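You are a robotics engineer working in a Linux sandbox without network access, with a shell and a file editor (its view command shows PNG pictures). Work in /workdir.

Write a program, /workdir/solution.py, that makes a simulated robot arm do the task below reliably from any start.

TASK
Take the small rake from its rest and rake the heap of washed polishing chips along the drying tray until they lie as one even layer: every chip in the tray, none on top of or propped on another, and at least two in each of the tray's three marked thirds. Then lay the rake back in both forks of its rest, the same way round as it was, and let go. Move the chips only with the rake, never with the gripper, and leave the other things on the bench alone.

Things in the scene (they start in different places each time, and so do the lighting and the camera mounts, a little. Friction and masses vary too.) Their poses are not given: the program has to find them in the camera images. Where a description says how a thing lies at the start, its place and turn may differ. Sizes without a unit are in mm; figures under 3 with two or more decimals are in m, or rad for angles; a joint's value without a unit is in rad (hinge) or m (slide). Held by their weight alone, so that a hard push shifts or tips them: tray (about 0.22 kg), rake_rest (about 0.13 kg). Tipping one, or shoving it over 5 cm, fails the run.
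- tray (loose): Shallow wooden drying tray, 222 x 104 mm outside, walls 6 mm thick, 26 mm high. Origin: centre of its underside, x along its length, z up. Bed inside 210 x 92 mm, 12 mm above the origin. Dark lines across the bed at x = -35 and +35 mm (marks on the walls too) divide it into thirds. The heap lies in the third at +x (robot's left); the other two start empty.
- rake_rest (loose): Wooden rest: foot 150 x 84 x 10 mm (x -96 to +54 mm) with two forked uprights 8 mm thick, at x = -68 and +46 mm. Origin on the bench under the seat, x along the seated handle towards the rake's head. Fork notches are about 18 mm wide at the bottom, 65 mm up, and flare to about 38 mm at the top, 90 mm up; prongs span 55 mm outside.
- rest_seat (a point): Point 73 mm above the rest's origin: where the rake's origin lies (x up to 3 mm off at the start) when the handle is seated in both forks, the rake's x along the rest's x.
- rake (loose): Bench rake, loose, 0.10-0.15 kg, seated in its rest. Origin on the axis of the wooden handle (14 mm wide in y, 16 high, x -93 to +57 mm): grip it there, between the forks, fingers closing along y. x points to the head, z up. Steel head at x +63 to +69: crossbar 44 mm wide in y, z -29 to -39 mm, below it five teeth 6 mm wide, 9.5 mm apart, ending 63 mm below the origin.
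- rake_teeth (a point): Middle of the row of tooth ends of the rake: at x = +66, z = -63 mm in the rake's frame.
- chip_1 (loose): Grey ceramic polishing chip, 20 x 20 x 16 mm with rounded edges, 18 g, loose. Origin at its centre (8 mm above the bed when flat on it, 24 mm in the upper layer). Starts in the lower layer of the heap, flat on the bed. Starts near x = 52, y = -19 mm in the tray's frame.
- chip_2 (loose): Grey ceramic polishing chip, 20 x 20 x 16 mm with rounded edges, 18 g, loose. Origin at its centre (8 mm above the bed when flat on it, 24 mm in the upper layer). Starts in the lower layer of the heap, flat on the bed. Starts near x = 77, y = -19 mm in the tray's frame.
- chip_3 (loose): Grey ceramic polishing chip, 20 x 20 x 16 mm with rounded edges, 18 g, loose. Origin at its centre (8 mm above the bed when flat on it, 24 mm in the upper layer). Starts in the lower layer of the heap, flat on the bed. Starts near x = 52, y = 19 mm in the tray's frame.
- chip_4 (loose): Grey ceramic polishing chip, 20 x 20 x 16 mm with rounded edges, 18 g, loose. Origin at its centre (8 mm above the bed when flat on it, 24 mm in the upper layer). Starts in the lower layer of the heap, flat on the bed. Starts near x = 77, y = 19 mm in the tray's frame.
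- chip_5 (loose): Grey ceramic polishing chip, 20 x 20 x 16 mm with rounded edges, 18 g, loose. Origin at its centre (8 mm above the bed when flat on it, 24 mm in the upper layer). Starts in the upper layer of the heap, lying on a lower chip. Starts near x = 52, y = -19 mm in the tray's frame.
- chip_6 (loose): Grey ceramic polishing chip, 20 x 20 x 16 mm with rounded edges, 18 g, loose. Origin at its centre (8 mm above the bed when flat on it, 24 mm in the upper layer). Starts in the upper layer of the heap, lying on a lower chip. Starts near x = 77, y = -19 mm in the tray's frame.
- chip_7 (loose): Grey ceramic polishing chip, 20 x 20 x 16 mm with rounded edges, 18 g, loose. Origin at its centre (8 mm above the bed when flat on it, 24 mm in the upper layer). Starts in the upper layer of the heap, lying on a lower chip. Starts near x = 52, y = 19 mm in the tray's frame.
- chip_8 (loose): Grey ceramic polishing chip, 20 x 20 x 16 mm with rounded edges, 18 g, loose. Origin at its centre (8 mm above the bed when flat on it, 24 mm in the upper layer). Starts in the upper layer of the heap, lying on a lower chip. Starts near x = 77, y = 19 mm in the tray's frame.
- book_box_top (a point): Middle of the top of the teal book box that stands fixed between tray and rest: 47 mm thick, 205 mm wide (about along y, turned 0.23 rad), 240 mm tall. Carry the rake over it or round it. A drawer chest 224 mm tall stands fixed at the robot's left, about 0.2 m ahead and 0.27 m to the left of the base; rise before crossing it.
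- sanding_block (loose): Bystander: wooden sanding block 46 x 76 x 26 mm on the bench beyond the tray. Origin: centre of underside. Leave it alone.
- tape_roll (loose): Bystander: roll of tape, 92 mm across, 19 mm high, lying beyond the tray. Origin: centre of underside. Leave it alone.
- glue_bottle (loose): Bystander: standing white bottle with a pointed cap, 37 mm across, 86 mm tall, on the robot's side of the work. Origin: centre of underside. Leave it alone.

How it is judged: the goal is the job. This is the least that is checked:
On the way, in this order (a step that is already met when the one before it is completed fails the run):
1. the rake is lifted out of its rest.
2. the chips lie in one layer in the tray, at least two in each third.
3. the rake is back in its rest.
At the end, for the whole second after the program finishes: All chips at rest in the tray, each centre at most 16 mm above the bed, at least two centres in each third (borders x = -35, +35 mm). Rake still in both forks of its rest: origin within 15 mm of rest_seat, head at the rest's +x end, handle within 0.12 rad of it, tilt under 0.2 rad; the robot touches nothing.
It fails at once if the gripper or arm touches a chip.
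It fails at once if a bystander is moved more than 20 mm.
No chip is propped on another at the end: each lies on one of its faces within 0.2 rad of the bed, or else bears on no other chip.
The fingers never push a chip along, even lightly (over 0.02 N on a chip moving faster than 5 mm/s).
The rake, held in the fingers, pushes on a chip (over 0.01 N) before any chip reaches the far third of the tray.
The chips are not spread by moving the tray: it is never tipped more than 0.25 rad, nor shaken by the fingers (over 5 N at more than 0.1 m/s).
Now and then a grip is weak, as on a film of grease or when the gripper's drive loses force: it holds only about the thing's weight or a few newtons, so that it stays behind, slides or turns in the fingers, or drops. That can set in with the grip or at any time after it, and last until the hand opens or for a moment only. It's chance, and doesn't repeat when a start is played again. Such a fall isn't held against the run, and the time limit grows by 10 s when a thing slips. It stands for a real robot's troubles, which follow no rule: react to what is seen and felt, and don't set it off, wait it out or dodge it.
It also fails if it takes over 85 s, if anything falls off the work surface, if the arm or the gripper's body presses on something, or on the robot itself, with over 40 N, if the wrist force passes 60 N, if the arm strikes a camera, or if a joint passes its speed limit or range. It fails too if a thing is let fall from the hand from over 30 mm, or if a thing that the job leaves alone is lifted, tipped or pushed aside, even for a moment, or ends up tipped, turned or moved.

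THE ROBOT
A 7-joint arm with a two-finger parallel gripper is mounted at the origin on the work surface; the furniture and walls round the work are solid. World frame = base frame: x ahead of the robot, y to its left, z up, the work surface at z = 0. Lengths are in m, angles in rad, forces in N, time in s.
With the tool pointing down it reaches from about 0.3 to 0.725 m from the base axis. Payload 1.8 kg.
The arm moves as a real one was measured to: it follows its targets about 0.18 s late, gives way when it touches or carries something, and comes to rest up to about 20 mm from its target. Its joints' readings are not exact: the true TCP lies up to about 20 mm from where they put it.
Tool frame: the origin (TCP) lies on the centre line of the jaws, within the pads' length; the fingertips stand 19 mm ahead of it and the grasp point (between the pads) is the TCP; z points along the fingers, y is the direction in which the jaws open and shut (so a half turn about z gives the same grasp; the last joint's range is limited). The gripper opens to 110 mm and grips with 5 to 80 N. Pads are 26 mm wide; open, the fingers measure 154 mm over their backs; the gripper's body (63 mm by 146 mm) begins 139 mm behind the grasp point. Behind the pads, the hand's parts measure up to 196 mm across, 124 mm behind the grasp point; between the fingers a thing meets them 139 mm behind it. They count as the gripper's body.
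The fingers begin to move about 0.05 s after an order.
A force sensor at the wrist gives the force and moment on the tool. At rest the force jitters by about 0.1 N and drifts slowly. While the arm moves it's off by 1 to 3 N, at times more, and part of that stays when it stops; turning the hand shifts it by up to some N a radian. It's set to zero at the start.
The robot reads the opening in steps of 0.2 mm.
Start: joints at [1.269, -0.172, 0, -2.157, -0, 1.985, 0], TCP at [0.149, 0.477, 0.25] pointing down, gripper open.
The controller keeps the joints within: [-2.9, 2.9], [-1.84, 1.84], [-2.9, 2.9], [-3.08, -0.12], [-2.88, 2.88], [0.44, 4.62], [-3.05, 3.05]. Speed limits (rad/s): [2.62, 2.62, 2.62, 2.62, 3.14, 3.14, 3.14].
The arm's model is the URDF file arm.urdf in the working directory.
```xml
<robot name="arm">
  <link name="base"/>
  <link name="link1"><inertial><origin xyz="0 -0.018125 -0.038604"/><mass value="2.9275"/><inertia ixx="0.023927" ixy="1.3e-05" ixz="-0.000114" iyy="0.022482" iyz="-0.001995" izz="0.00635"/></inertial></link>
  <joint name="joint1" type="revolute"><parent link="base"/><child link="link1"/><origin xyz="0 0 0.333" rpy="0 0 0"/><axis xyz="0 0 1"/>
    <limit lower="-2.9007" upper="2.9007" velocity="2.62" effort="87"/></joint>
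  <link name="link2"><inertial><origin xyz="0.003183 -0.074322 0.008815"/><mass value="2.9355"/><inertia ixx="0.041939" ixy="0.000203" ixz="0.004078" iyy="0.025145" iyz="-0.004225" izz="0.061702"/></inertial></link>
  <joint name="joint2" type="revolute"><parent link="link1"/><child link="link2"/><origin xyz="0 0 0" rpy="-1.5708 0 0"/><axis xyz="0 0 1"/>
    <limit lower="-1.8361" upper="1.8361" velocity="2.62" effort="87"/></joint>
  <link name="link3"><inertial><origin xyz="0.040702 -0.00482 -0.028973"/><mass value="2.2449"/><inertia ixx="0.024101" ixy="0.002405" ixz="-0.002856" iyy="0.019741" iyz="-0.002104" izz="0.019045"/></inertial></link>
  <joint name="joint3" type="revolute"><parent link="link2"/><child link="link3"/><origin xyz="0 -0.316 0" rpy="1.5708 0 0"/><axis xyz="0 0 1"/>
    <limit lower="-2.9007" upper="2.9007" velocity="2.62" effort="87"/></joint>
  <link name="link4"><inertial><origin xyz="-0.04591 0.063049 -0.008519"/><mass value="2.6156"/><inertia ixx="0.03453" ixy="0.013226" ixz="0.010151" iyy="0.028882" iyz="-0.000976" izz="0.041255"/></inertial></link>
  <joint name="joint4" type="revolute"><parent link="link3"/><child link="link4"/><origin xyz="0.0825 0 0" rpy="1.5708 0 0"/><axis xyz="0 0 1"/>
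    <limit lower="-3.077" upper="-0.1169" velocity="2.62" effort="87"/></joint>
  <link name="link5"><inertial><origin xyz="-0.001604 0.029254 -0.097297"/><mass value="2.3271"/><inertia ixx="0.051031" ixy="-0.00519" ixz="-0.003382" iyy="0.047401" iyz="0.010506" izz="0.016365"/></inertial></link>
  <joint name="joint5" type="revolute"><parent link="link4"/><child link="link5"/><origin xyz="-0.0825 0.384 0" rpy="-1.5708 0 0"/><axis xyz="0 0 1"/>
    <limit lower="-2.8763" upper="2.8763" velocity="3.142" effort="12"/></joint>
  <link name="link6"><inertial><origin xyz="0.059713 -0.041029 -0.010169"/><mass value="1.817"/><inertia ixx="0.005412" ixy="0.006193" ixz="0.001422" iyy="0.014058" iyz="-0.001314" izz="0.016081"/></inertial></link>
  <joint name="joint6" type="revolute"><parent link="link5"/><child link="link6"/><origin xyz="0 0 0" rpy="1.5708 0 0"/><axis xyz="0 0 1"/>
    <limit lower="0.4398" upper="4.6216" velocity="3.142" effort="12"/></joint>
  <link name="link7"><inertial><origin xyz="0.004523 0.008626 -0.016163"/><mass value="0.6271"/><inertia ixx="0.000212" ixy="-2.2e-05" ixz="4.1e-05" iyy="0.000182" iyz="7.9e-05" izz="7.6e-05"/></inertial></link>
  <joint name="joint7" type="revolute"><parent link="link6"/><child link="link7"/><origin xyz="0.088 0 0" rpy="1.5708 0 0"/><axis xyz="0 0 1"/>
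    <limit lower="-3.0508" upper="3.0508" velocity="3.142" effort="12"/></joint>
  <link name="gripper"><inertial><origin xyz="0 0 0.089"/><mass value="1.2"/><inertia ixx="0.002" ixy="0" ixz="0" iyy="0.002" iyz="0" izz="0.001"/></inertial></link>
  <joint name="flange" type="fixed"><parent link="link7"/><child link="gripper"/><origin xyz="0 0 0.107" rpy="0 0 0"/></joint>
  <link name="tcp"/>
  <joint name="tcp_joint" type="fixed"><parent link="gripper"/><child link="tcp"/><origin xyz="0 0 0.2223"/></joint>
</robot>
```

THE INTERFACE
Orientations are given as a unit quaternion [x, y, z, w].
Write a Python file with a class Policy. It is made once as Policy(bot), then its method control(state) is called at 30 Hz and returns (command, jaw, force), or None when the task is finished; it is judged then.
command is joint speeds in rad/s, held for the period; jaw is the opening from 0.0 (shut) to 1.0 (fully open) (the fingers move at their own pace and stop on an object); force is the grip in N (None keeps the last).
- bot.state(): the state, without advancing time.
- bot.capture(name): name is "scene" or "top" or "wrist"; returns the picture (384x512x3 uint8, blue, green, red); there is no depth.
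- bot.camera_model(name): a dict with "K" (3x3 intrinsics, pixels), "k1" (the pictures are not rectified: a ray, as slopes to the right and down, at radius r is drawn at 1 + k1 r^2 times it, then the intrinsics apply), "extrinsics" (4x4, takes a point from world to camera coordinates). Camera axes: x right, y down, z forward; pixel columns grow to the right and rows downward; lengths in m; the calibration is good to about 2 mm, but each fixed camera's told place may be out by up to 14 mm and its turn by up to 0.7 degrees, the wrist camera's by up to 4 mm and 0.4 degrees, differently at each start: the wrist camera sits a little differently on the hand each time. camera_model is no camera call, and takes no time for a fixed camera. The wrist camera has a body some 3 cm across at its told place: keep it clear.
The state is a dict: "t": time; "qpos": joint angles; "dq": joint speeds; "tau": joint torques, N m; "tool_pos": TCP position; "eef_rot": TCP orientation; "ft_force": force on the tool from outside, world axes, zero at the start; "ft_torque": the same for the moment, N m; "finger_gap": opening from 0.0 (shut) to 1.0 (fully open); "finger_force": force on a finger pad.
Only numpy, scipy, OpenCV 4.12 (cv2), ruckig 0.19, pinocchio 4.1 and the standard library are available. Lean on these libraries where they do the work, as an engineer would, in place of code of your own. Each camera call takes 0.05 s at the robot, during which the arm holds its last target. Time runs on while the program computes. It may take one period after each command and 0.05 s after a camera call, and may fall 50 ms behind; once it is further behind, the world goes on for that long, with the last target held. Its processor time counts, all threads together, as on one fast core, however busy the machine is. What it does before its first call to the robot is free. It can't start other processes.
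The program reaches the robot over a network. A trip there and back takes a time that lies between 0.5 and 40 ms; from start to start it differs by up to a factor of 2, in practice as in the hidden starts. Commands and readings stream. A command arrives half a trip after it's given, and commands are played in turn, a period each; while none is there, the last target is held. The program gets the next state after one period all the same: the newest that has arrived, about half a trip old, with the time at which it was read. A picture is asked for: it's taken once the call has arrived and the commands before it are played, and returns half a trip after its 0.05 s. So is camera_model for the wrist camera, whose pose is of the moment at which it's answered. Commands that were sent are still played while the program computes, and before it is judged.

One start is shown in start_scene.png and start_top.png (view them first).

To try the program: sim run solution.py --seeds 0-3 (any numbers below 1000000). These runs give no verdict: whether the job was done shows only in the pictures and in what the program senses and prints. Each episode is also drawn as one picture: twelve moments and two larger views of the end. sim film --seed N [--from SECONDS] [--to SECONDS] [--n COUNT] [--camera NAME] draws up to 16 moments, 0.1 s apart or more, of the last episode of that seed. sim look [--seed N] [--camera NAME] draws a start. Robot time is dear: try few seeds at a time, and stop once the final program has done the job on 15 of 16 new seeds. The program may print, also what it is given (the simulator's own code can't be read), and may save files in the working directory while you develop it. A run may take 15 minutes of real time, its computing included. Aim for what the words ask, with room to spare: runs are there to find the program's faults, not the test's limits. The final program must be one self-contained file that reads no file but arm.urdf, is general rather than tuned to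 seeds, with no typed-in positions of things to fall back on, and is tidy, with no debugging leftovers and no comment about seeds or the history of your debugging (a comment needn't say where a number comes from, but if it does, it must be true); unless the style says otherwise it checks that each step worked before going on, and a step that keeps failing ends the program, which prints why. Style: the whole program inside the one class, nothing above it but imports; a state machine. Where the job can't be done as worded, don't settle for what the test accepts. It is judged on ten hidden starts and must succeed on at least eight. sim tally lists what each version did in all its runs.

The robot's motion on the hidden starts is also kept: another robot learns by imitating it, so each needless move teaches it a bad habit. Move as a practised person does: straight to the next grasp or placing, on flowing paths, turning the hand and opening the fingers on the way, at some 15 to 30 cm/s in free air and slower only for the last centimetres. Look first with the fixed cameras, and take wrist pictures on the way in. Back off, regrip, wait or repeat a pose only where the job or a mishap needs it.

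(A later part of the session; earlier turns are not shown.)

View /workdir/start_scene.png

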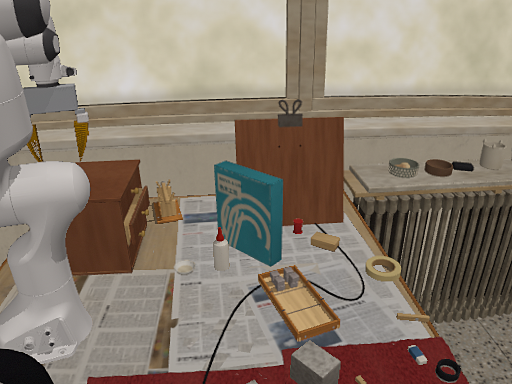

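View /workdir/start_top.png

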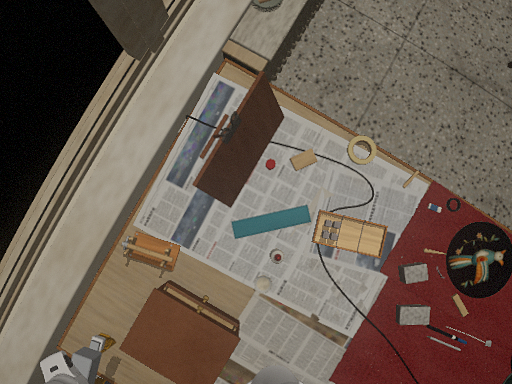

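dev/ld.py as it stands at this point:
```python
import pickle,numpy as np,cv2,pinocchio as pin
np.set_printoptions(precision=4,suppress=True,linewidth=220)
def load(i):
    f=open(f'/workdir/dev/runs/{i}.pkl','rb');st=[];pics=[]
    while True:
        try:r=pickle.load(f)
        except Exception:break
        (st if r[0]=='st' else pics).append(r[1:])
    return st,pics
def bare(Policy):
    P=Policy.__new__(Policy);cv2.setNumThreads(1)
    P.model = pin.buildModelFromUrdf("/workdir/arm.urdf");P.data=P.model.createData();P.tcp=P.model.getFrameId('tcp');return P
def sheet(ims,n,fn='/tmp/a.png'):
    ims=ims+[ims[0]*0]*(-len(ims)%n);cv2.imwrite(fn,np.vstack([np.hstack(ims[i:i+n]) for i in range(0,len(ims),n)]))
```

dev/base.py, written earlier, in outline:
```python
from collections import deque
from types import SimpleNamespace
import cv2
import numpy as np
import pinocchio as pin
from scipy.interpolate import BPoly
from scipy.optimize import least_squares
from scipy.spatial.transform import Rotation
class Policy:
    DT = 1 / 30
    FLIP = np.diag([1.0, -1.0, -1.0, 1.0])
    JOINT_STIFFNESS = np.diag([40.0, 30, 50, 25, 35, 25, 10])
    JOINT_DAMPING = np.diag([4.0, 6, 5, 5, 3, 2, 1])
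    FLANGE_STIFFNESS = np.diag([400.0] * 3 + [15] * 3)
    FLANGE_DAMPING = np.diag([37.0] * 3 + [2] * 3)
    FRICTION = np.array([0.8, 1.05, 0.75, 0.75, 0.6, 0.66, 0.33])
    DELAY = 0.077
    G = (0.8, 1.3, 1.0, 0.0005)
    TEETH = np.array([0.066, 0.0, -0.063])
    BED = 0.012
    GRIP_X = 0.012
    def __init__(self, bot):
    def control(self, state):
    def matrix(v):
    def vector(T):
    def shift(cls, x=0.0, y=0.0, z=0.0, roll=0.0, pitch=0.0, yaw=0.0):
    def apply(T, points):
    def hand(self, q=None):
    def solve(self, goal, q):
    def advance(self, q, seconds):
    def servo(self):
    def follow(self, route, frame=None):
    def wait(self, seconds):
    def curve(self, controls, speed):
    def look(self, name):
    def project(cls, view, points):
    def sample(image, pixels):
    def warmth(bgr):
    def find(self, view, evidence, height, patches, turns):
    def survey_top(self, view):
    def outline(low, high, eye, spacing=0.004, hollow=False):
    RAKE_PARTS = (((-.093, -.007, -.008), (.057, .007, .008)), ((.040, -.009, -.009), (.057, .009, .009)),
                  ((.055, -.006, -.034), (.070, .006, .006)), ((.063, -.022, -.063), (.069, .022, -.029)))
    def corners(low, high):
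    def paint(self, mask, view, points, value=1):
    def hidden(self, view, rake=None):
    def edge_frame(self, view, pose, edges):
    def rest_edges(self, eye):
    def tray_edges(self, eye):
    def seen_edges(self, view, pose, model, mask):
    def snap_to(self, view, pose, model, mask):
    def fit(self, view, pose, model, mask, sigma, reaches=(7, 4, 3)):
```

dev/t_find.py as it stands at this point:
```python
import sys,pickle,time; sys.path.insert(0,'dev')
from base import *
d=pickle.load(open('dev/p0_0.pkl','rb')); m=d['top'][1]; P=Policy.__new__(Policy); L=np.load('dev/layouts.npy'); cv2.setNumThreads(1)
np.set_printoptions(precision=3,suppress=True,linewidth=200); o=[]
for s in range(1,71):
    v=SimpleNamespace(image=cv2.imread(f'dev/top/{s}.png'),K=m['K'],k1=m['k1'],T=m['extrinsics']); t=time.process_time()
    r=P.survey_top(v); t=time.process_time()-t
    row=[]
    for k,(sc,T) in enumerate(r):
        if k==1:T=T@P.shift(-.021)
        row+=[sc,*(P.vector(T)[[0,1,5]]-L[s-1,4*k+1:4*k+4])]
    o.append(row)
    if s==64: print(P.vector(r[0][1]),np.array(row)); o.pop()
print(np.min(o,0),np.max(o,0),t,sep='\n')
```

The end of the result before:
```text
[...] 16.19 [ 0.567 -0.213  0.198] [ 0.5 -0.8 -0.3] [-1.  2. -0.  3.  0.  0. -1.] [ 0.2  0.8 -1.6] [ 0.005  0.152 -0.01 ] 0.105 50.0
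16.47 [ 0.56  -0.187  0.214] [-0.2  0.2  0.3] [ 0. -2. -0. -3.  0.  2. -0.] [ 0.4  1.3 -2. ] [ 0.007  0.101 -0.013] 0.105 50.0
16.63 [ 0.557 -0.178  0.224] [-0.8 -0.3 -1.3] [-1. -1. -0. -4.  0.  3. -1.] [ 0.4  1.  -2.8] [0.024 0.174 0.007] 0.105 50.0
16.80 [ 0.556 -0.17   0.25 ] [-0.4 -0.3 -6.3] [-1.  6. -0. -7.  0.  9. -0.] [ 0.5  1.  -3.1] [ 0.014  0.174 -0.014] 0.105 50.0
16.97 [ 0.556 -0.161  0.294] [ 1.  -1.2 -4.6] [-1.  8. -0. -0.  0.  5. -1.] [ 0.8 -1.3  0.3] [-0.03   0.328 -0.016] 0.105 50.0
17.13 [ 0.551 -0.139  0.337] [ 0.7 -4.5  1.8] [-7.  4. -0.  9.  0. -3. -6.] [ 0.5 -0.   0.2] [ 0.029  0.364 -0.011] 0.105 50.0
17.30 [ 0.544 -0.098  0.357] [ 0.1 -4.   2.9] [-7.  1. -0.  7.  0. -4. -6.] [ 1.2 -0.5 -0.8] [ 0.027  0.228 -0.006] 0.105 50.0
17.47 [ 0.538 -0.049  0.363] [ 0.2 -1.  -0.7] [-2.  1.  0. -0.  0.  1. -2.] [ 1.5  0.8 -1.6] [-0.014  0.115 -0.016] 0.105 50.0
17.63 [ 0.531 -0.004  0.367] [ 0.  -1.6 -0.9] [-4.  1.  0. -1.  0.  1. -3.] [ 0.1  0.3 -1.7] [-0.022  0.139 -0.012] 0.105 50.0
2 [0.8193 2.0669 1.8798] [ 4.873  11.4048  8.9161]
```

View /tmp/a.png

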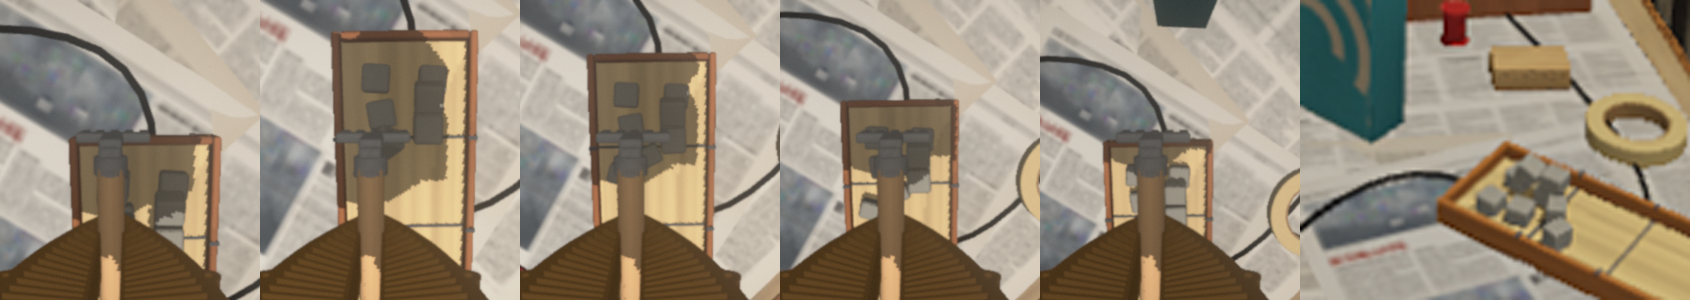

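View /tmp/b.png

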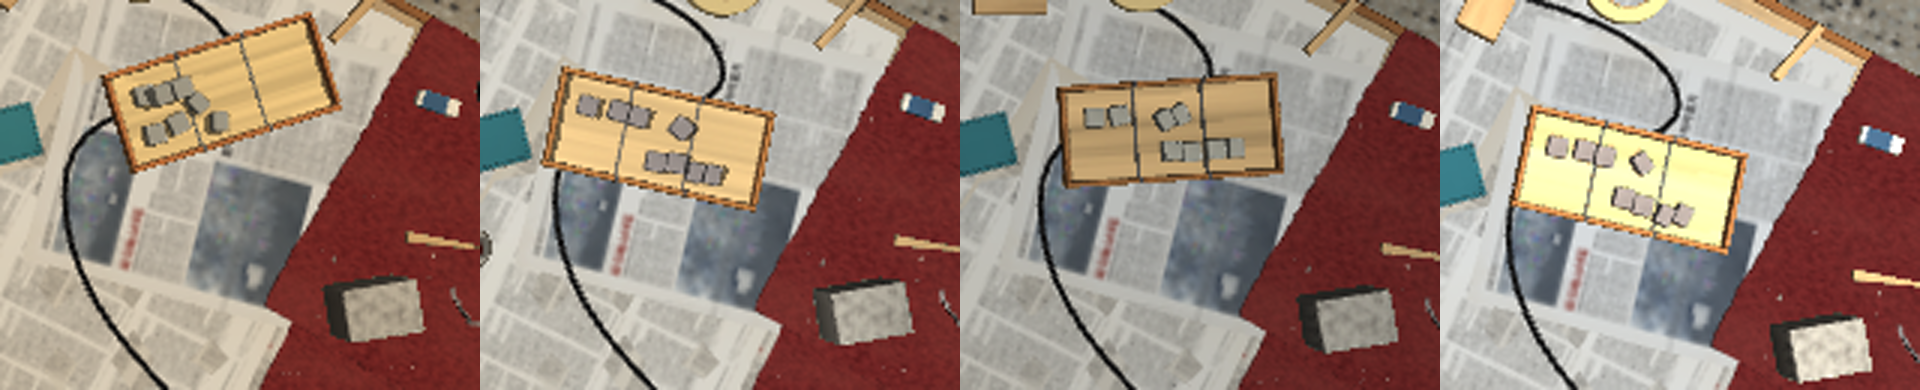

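```bash
cd /workdir; cat > dev/a6.py <<'E'
import sys;sys.path.insert(0,'dev')
from ld import *; from base import Policy
P=bare(Policy);out=[];st,pics=load(sys.argv[1])
w=[p for p in pics if p[1].name=='wrist' and p[2]['held'] is not None]
for (t,v,i),(_,_,n) in zip(w[2:10],w[3:11]):
    T=n['tray'];print(round(t,2),P.vector(T));im=cv2.resize(v.image,None,fx=2,fy=2,interpolation=cv2.INTER_CUBIC)
    for p in P.project(v,P.apply(T,P.tray_edges(np.linalg.inv(v.T@T)[:3,3])[0])): cv2.circle(im,tuple(np.round(p*2+.5).astype(int)),1,(0,255,0),-1)
    for part in P.RAKE_PARTS:
        h=cv2.convexHull((P.project(v,P.apply(v.hand@i['held'],P.corners(*part)))*2+.5).round().astype('i4'));cv2.polylines(im,[h],True,(0,0,255))
    out.append(im[100:650,260:760])
sheet(out,4)
E
python dev/a6.py 2
```

View /tmp/a.png

```text
7.93 [ 0.5646 -0.2033  0.0077 -0.0001  0.0001  1.8136]
8.45 [ 0.5646 -0.2033  0.0077 -0.0001  0.0001  1.8136]
9.07 [ 0.5646 -0.2033  0.0077 -0.0001  0.0001  1.8136]
10.65 [ 0.5646 -0.2033  0.0077 -0.0001  0.0001  1.8136]
11.37 [ 0.5646 -0.2033  0.0077 -0.0001  0.0001  1.8136]
12.17 [ 0.5646 -0.2033  0.0077 -0.0001  0.0001  1.8136]
13.56 [ 0.5646 -0.2033  0.0077 -0.0001  0.0001  1.8136]
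14.97 [ 0.5646 -0.2033  0.0077 -0.0001  0.0001  1.8136]
```

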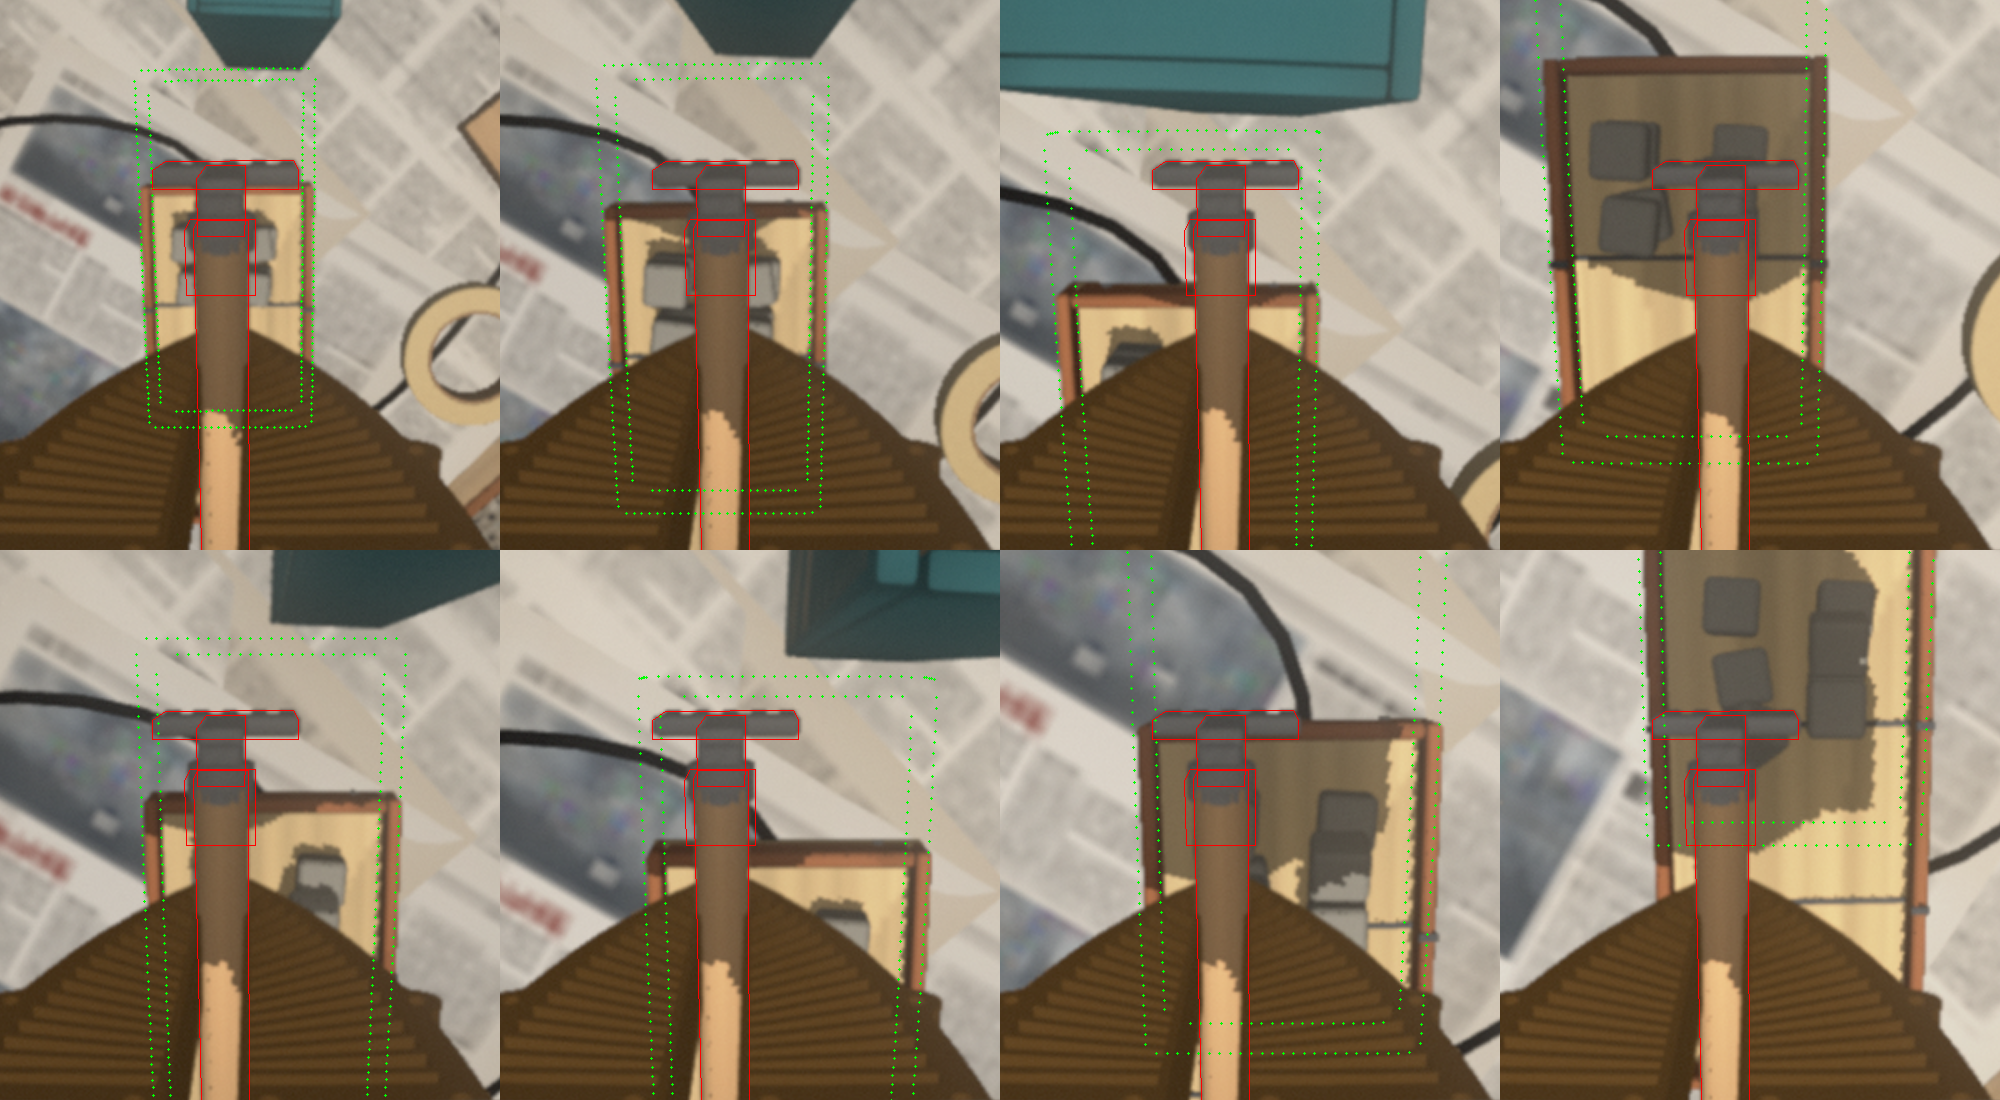

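```bash
cd /workdir; for s in 2 3 4; do sim film --seed $s --from 9.6 --to 16.2 --n 12 --camera wrist; done
```

```text
picture: /workdir/pics/part_1_2.png
picture: /workdir/pics/part_2_3.png
picture: /workdir/pics/part_3_4.png
```

View /workdir/pics/part_1_2.png

View /workdir/pics/part_2_3.png

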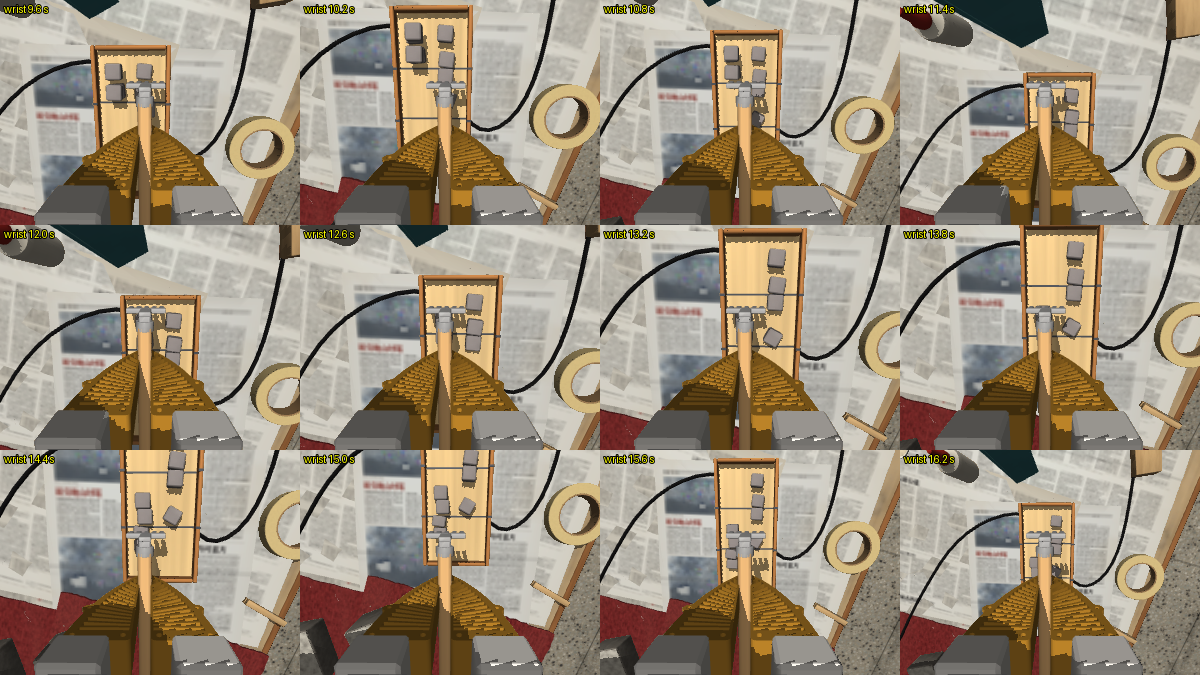

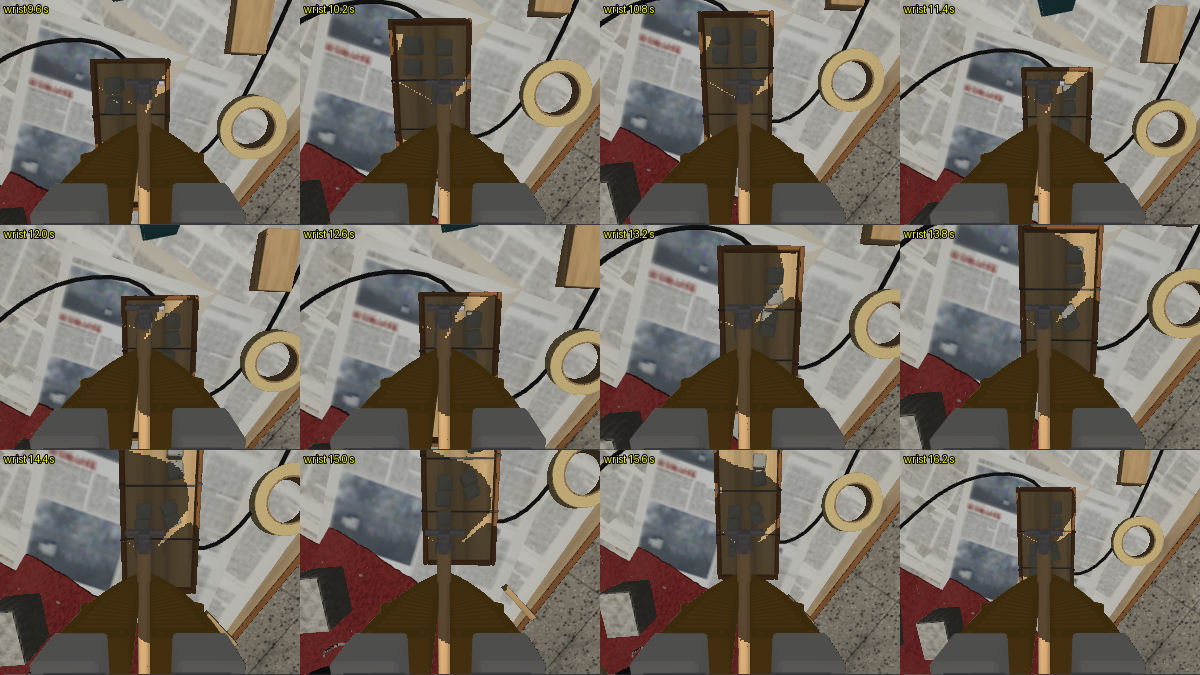

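```bash
cd /workdir; cat > dev/a7.py <<'E'
import sys;sys.path.insert(0,'dev')
from ld import *; from base import Policy
P=bare(Policy);out=[]
for r in ('0','2'):
  st,pics=load(r);w=[p for p in pics if p[1].name=='wrist' and p[2]['held'] is not None]
  for t,v,i in (w[0],w[-3]):
    row=[]
    for z in (.009,-.030,-.062):
        X,Y=np.meshgrid(np.arange(.08,.035,-.0001),np.arange(.028,-.028,-.0001),indexing='ij')
        im=cv2.remap(v.image,P.project(v,P.apply(v.hand@i['held'],np.dstack([X,Y,X*0+z]))).astype('f4'),None,cv2.INTER_CUBIC)
        for x in (50,55,60,63,69):cv2.line(im,(0,(80-x)*10),(560,(80-x)*10),(0,255,0));cv2.putText(im,str(x),(0,(80-x)*10),0,.5,(0,0,255))
        for y in(-22,-7,0,7,22):cv2.line(im,(280+y*10,0),(280+y*10,450),(0,255,0))
        row.append(im[:450,:560])
    out+=row
sheet(out,3)
E
python dev/a7.py
cat > dev/clear.py <<'E'
import sys;sys.path.insert(0,'dev')
from ld import *; from base import *
P=bare(Policy);L=np.load('dev/layouts.npy');box=P.shift(.538,.044,yaw=1.8)
def sd(T,pts):
    p=P.apply(np.linalg.inv(box)@T,pts)-[0,0,.12];return np.linalg.norm(np.maximum(abs(p)-[.1025,.0235,.12],0),axis=1).min()
rk=np.vstack([P.corners(*p) for p in P.RAKE_PARTS])-[.022,0,0]
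body=np.array([[x,y,.135] for x in(-.032,0,.032) for y in np.linspace(-.073,.073,9)])
up=lambda v,z:np.r_[v[:2],z,v[3:]]
res=[]
for l in L:
    if l[3]>2.5:continue
    o=np.array([.538,.044])-l[9:11];tray=P.shift(*(l[1:3]+o),yaw=l[3]);rest=P.shift(*(l[5:7]+o),yaw=l[7])@P.shift(.021+.022,0,.10)
    a=P.vector(rest);b=P.vector(tray@P.shift(.05-.044,.019,.012+.1+.063));m=np.r_[.538,.044,0,(a[3:]+b[3:])/2];r=[]
    for H in(.35,.37,.39,.42):
        r.append(min(sd(T,rk) for T,_ in P.curve([a,up(a,H),up(a,H),up(m,H),up(b,H),up(b,H),b],1)))
    r.append(sd(rest,rk));r+=[min(sd(tray@P.shift(x-.044,y,.078),body) for x in(.1,.05,0)) for y in(.019,-.019)];res.append(r)
print((np.percentile(res,[0,3,10,50],axis=0)*1e3).round())
E
python dev/clear.py
```

View /tmp/a.png

```text
[[ 25.  37.  39.  42.  45.   8.   3.]
 [ 27.  42.  43.  47.  50.  41.  16.]
 [ 28.  43.  55.  58.  67.  45.  46.]
 [ 31.  49.  64.  85. 106.  65.  66.]]
```

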